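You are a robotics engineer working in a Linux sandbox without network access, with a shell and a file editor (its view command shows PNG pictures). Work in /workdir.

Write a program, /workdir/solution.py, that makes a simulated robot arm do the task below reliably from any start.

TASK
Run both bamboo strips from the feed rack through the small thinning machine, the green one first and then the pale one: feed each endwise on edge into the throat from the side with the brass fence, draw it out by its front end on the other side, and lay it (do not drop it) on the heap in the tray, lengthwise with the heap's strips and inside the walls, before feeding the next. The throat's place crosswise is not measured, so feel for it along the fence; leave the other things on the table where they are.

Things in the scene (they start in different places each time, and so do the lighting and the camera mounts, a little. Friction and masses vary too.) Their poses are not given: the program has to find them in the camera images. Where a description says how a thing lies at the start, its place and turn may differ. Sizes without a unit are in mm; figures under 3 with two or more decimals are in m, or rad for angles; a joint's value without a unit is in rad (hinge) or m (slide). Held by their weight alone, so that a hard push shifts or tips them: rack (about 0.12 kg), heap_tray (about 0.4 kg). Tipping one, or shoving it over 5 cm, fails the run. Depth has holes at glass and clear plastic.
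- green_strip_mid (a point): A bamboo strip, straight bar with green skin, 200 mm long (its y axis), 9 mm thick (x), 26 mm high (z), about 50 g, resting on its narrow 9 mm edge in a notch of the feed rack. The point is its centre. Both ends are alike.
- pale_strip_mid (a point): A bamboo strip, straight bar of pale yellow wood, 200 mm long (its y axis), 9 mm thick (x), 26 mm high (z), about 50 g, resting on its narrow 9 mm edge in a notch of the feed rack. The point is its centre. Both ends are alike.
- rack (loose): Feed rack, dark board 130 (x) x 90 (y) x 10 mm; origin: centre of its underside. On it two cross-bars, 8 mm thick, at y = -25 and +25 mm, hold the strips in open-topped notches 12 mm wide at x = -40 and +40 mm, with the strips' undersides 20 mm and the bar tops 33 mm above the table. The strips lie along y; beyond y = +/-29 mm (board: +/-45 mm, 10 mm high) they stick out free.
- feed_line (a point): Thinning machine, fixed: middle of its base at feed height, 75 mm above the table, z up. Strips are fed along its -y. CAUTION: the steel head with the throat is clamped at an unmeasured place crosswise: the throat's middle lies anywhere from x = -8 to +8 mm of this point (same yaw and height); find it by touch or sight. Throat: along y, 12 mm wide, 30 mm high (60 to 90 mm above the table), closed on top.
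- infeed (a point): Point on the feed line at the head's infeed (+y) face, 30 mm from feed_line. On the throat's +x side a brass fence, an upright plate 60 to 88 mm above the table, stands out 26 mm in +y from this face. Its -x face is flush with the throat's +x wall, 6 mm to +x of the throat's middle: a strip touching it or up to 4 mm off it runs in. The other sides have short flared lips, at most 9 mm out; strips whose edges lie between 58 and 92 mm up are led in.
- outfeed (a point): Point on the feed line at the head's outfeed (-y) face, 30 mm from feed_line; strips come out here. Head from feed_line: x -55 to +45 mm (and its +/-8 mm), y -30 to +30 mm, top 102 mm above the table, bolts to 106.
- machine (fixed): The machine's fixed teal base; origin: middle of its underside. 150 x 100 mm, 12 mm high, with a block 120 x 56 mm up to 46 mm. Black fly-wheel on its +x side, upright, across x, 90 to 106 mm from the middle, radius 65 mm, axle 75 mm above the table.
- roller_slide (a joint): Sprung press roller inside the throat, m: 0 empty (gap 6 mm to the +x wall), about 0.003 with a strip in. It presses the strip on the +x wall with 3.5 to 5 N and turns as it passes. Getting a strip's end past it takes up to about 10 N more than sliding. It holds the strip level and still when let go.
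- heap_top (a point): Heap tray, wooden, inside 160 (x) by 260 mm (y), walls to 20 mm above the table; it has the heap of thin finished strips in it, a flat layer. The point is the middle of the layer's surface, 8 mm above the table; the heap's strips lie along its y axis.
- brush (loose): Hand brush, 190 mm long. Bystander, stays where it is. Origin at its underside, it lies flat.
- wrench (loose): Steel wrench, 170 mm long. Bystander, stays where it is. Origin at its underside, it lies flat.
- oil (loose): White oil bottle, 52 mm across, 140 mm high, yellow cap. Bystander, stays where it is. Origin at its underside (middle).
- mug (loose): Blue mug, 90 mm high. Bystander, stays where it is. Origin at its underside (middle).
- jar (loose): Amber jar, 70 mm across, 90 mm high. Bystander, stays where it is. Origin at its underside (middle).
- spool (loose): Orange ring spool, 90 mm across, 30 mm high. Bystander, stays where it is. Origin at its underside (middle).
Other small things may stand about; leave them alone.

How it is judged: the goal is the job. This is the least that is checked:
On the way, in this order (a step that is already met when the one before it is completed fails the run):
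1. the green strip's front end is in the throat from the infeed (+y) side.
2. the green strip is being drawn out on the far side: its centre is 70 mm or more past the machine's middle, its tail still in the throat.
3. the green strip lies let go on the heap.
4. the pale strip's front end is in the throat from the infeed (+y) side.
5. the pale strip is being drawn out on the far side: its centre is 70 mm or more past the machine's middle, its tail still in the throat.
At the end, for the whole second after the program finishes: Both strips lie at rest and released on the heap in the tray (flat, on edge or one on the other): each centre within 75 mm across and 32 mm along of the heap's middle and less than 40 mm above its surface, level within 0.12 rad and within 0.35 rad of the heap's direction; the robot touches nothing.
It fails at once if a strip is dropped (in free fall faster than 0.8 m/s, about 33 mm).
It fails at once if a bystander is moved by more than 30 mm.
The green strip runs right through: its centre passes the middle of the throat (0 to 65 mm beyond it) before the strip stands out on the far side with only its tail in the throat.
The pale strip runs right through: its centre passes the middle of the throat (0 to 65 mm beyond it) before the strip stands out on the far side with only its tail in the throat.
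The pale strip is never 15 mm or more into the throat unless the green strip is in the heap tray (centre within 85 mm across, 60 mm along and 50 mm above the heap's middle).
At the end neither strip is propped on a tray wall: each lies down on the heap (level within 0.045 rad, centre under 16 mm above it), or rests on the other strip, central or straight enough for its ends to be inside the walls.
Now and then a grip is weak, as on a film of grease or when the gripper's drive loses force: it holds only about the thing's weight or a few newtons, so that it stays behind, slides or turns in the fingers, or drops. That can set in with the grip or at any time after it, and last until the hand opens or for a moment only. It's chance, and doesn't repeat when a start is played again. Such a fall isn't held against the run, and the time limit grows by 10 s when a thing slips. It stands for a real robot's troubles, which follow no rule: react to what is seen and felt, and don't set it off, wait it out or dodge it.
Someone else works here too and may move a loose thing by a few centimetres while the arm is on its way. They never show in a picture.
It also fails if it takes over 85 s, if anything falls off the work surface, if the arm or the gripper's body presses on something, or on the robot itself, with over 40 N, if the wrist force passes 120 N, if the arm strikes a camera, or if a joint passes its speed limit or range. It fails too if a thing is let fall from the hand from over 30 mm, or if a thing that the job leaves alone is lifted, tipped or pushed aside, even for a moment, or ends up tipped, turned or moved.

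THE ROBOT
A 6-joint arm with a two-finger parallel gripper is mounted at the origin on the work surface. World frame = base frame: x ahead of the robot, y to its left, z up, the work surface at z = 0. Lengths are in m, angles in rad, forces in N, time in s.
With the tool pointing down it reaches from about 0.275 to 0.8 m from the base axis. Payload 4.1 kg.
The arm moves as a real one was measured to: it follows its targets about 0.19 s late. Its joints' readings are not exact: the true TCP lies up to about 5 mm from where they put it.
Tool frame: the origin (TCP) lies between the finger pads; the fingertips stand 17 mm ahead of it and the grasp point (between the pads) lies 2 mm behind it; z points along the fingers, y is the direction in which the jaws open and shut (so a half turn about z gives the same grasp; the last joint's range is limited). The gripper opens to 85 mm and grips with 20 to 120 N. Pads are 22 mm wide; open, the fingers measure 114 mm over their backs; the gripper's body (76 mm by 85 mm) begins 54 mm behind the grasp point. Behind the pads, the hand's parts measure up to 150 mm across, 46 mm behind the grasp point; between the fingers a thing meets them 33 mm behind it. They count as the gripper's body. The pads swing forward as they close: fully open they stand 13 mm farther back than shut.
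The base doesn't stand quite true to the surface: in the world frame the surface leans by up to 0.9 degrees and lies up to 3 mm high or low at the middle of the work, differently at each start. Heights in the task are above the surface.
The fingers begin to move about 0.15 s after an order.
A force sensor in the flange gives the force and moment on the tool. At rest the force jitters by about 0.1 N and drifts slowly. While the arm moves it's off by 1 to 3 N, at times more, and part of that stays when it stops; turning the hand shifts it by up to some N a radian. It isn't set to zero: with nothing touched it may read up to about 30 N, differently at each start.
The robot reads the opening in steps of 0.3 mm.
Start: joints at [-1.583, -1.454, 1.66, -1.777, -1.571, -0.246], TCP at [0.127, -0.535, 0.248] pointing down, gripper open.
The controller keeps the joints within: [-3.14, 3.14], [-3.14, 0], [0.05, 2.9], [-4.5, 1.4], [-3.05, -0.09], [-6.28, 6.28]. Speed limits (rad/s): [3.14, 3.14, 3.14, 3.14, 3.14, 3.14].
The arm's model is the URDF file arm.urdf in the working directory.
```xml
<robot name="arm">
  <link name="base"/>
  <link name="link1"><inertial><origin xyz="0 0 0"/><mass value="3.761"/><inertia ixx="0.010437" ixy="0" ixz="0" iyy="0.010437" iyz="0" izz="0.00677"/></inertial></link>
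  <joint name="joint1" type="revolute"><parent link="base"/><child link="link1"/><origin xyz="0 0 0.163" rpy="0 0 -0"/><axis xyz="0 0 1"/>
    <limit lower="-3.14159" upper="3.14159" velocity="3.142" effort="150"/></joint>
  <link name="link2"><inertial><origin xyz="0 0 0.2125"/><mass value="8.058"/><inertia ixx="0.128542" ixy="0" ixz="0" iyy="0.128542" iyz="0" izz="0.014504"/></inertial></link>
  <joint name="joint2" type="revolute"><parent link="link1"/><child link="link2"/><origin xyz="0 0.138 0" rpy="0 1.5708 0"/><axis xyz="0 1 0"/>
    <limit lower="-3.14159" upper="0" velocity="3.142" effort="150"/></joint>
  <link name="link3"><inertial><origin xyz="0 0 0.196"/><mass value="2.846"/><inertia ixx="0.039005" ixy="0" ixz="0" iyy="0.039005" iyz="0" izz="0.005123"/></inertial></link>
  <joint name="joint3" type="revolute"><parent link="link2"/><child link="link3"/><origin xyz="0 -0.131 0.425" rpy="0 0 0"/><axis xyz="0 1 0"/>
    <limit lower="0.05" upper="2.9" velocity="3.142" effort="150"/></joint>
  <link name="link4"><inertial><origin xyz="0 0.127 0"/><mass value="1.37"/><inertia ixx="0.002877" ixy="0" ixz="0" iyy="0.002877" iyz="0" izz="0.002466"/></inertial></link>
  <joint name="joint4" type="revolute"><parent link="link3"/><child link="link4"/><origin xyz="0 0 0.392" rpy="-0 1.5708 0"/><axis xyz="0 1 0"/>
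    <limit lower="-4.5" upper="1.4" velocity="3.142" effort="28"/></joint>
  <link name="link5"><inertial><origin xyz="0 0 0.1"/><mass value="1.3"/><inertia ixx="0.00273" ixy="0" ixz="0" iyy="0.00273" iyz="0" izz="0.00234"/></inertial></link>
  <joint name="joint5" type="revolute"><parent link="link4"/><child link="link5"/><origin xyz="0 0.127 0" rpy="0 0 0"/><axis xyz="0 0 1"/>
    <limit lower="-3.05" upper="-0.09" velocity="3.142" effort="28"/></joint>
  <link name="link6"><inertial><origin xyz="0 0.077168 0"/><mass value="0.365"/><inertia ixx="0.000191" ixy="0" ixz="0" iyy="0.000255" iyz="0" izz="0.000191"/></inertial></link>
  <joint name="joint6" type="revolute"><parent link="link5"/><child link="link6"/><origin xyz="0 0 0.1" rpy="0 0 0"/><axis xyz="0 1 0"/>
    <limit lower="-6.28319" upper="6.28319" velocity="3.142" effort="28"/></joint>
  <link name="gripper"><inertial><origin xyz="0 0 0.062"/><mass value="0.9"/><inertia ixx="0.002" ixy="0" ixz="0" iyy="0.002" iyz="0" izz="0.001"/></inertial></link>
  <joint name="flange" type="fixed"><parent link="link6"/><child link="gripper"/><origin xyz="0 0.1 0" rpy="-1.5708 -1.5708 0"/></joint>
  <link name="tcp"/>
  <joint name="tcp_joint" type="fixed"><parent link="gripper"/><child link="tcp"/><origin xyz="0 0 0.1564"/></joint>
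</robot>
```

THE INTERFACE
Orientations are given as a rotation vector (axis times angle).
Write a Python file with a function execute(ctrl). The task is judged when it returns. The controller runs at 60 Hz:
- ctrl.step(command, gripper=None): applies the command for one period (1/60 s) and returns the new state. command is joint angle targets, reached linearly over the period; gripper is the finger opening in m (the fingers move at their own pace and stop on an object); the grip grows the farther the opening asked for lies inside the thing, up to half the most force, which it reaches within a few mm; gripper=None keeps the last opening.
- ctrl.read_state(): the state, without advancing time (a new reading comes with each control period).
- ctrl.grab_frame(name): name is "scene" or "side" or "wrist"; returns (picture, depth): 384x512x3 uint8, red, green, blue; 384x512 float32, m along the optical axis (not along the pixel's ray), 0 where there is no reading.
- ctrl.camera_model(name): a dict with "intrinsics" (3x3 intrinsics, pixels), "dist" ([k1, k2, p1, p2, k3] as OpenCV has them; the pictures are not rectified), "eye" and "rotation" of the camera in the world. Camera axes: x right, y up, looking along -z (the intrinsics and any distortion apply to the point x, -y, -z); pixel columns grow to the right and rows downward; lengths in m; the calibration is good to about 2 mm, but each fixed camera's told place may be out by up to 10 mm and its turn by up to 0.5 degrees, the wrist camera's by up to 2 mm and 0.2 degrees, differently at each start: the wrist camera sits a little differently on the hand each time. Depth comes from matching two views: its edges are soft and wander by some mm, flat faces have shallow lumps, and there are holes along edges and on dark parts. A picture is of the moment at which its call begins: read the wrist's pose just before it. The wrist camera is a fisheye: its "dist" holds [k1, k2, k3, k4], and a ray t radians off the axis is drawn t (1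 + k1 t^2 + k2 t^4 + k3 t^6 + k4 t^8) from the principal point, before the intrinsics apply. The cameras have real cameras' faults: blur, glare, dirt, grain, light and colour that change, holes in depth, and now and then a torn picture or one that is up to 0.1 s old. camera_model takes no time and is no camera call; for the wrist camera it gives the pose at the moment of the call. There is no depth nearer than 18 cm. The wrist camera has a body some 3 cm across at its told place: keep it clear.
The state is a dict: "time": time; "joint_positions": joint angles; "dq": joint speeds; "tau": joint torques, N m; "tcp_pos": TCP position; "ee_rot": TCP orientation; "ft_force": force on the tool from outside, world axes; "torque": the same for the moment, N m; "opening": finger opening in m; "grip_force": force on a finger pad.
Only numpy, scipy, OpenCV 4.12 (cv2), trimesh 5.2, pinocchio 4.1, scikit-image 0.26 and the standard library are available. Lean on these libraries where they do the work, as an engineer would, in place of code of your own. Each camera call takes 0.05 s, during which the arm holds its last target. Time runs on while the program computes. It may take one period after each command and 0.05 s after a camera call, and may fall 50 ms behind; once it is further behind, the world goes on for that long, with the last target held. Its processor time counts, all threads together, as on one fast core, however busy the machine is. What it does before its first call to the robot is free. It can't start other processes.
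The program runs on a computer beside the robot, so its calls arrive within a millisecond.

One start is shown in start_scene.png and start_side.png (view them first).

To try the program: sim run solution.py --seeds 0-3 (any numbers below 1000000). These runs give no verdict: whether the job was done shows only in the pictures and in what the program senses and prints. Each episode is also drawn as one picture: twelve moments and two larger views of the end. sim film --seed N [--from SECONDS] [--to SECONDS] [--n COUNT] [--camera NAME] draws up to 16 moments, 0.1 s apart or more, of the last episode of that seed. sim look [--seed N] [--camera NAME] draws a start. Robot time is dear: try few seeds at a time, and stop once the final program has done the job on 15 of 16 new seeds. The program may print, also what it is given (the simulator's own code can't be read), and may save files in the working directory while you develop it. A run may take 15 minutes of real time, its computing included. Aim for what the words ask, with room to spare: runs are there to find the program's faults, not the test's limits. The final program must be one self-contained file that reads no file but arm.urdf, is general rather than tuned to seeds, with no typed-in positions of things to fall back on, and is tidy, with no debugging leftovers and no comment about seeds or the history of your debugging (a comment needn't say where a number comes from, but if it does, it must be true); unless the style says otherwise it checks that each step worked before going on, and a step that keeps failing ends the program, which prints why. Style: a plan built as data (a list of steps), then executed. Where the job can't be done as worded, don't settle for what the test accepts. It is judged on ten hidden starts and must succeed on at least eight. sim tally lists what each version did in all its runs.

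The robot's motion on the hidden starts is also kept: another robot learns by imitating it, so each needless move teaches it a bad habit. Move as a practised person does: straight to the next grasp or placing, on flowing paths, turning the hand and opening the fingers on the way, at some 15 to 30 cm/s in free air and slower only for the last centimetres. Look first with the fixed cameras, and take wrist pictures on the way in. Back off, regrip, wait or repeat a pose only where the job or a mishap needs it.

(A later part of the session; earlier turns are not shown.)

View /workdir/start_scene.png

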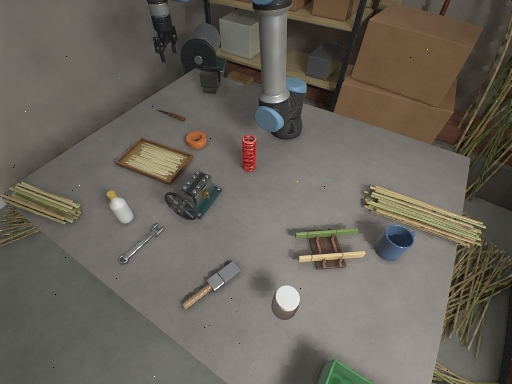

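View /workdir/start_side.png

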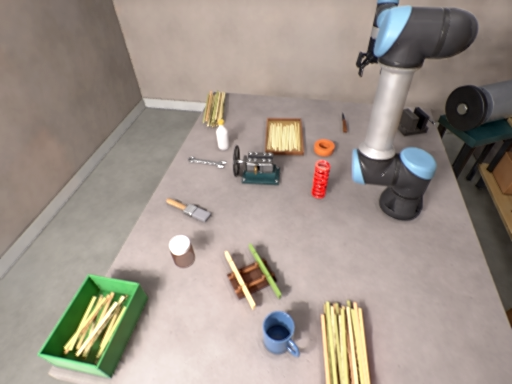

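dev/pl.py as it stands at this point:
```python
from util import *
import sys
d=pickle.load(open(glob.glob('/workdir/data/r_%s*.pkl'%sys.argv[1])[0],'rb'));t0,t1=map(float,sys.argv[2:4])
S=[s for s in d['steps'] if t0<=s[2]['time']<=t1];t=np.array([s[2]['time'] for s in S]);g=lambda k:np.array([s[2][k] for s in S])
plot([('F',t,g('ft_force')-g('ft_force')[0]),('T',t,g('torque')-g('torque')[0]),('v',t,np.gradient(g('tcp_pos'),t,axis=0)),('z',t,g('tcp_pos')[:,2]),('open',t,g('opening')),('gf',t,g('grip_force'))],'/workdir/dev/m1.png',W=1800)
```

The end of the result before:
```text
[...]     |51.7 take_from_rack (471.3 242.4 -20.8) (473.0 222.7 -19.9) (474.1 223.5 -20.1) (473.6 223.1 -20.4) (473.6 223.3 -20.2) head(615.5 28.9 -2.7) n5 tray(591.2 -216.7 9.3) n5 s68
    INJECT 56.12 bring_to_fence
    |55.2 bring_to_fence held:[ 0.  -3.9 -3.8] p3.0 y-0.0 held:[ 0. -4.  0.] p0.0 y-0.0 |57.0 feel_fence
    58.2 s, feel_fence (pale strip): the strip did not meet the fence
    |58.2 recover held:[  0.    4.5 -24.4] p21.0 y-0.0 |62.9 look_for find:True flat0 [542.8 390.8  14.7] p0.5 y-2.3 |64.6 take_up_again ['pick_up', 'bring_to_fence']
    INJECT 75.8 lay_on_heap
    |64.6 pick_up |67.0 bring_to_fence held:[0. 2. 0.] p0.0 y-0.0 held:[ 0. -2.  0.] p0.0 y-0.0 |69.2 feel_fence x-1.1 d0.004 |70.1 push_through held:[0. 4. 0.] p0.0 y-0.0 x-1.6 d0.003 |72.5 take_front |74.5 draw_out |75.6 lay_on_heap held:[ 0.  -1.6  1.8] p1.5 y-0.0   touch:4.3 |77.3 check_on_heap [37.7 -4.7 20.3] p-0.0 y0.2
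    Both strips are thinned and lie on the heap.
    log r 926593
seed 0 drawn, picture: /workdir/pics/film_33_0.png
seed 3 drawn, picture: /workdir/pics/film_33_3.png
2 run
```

```bash
cd /workdir/dev; python pl.py 919740 5 19; cp m1.png m2.png; python pl.py 926593 6 40; cd ..; sim film --seed 3 --from 17 --to 37 --n 16 --camera side;  sim film --seed 0 --from 6 --to 18 --n 12 --camera wrist
```

View /workdir/dev/m2.png

View /workdir/dev/m1.png

```text
picture: /workdir/pics/part_3_3.png
picture: /workdir/pics/part_4_0.png
```

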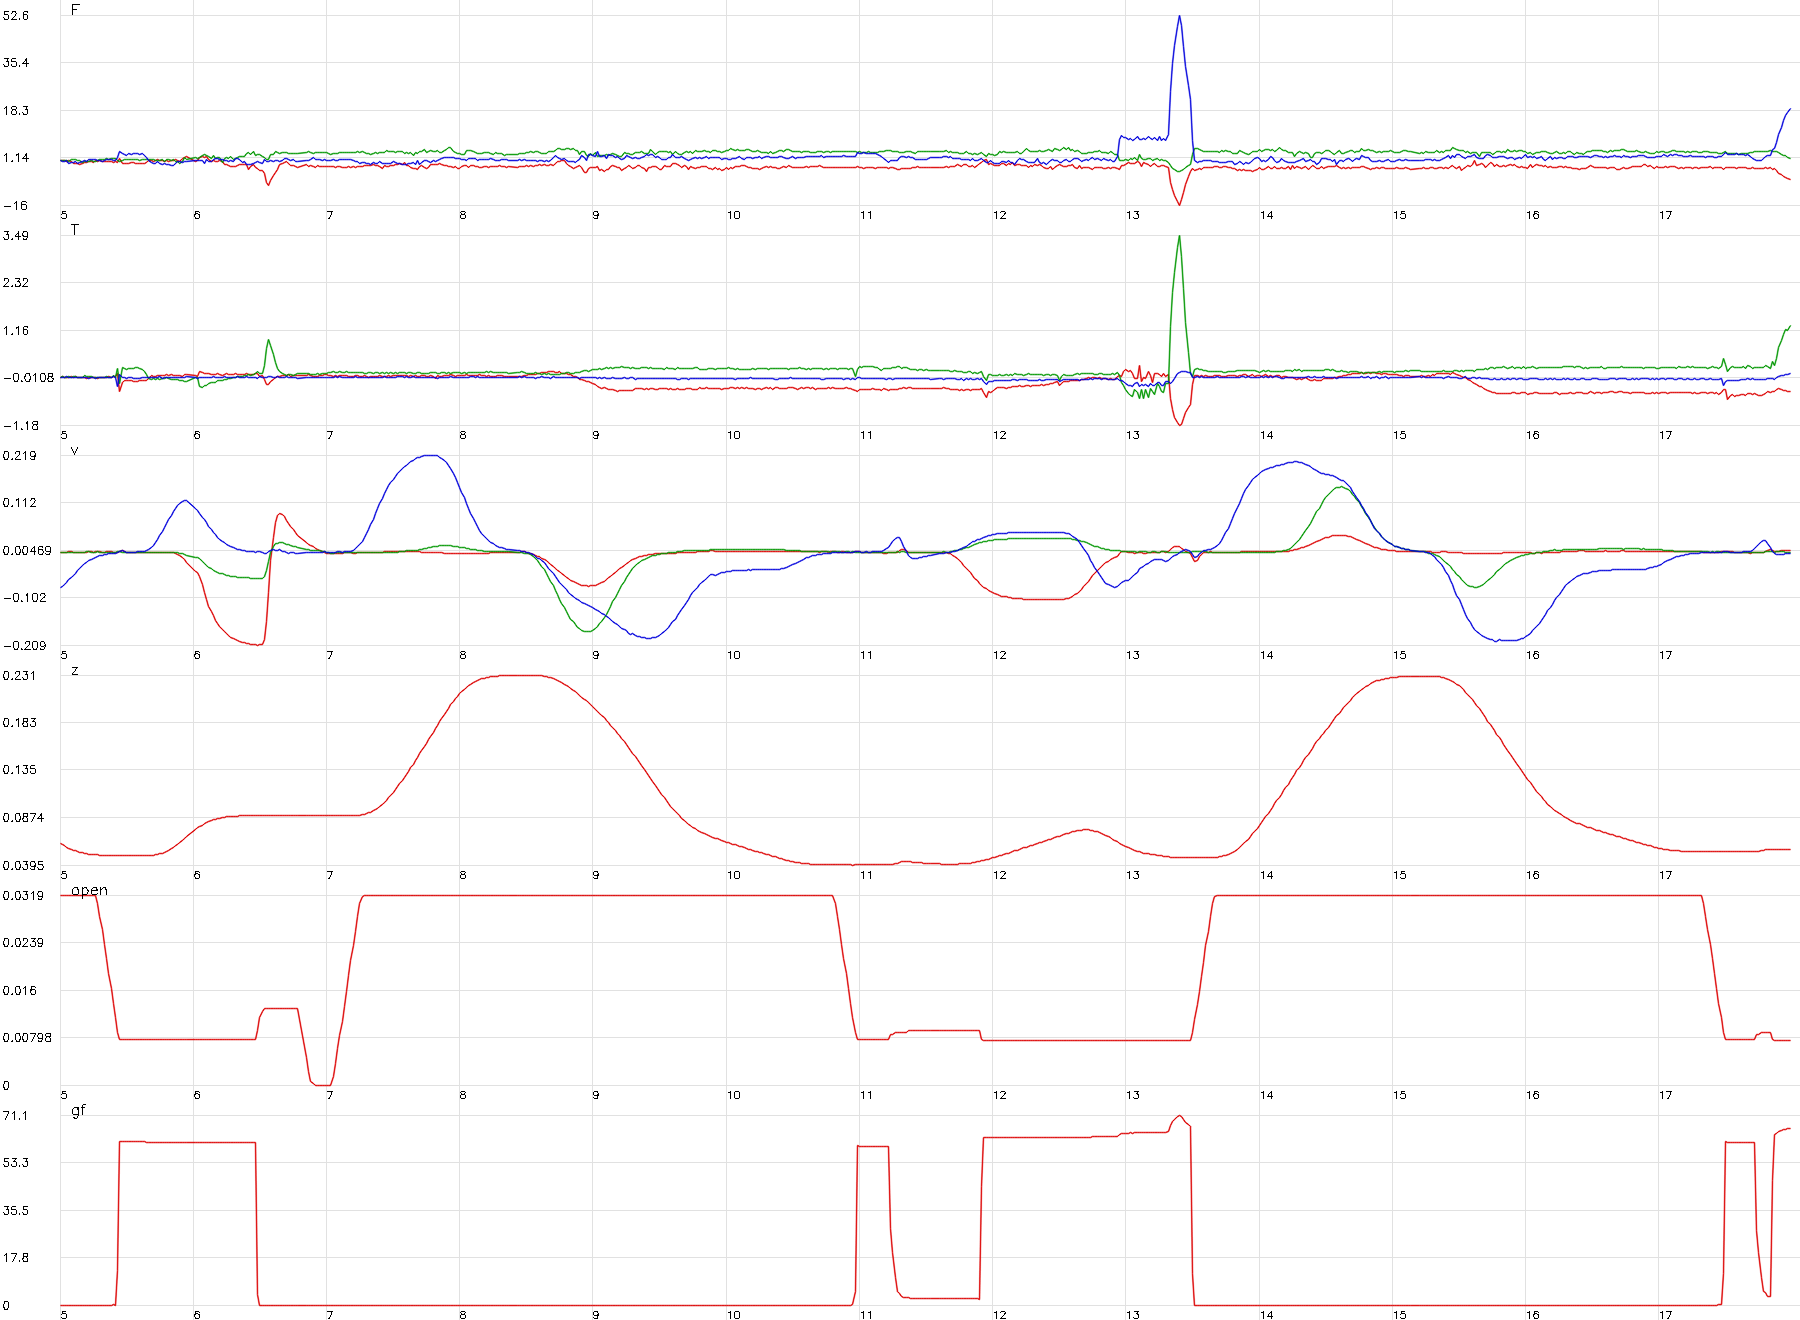

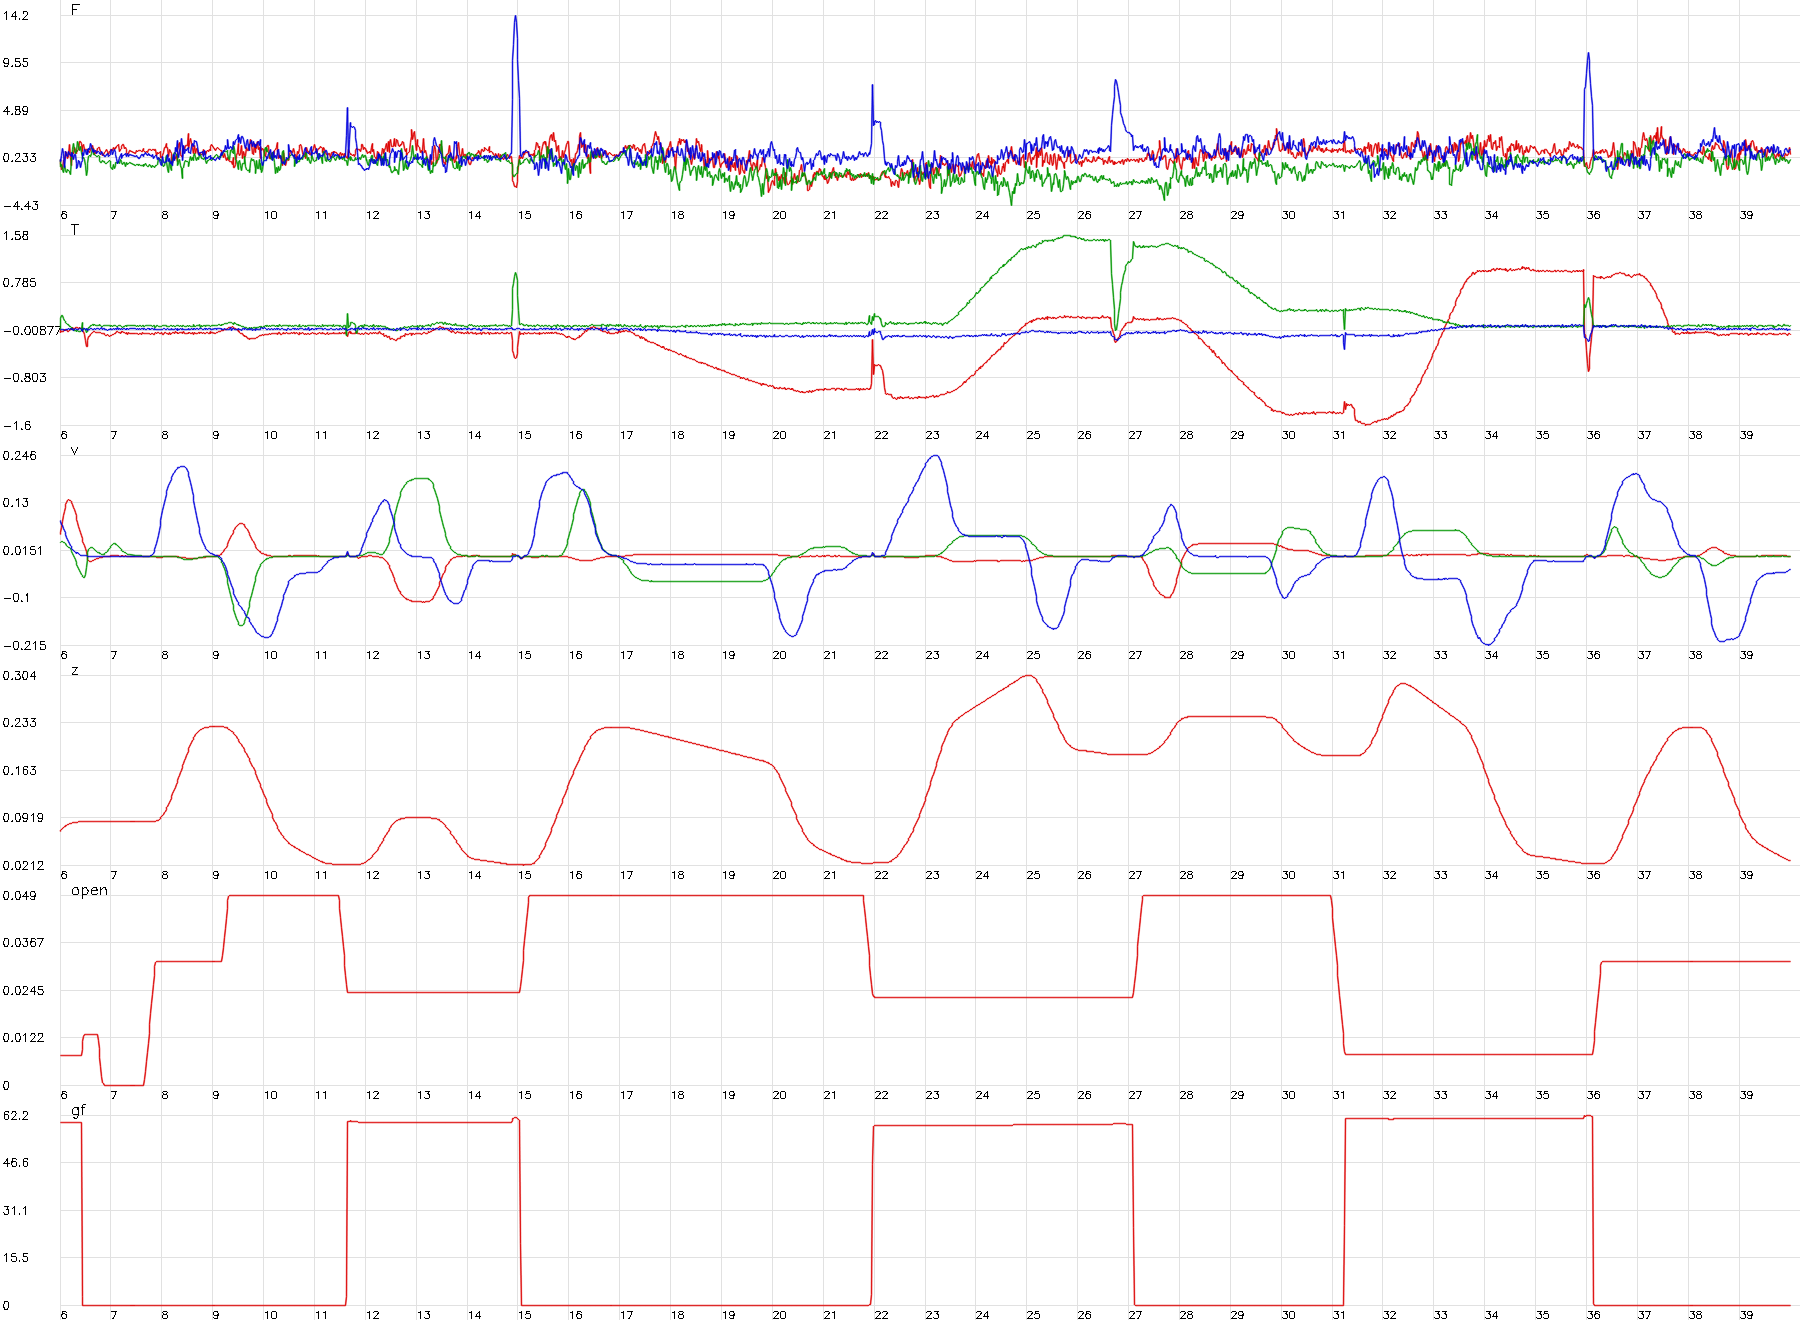

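View /workdir/pics/part_3_3.png

View /workdir/pics/part_4_0.png

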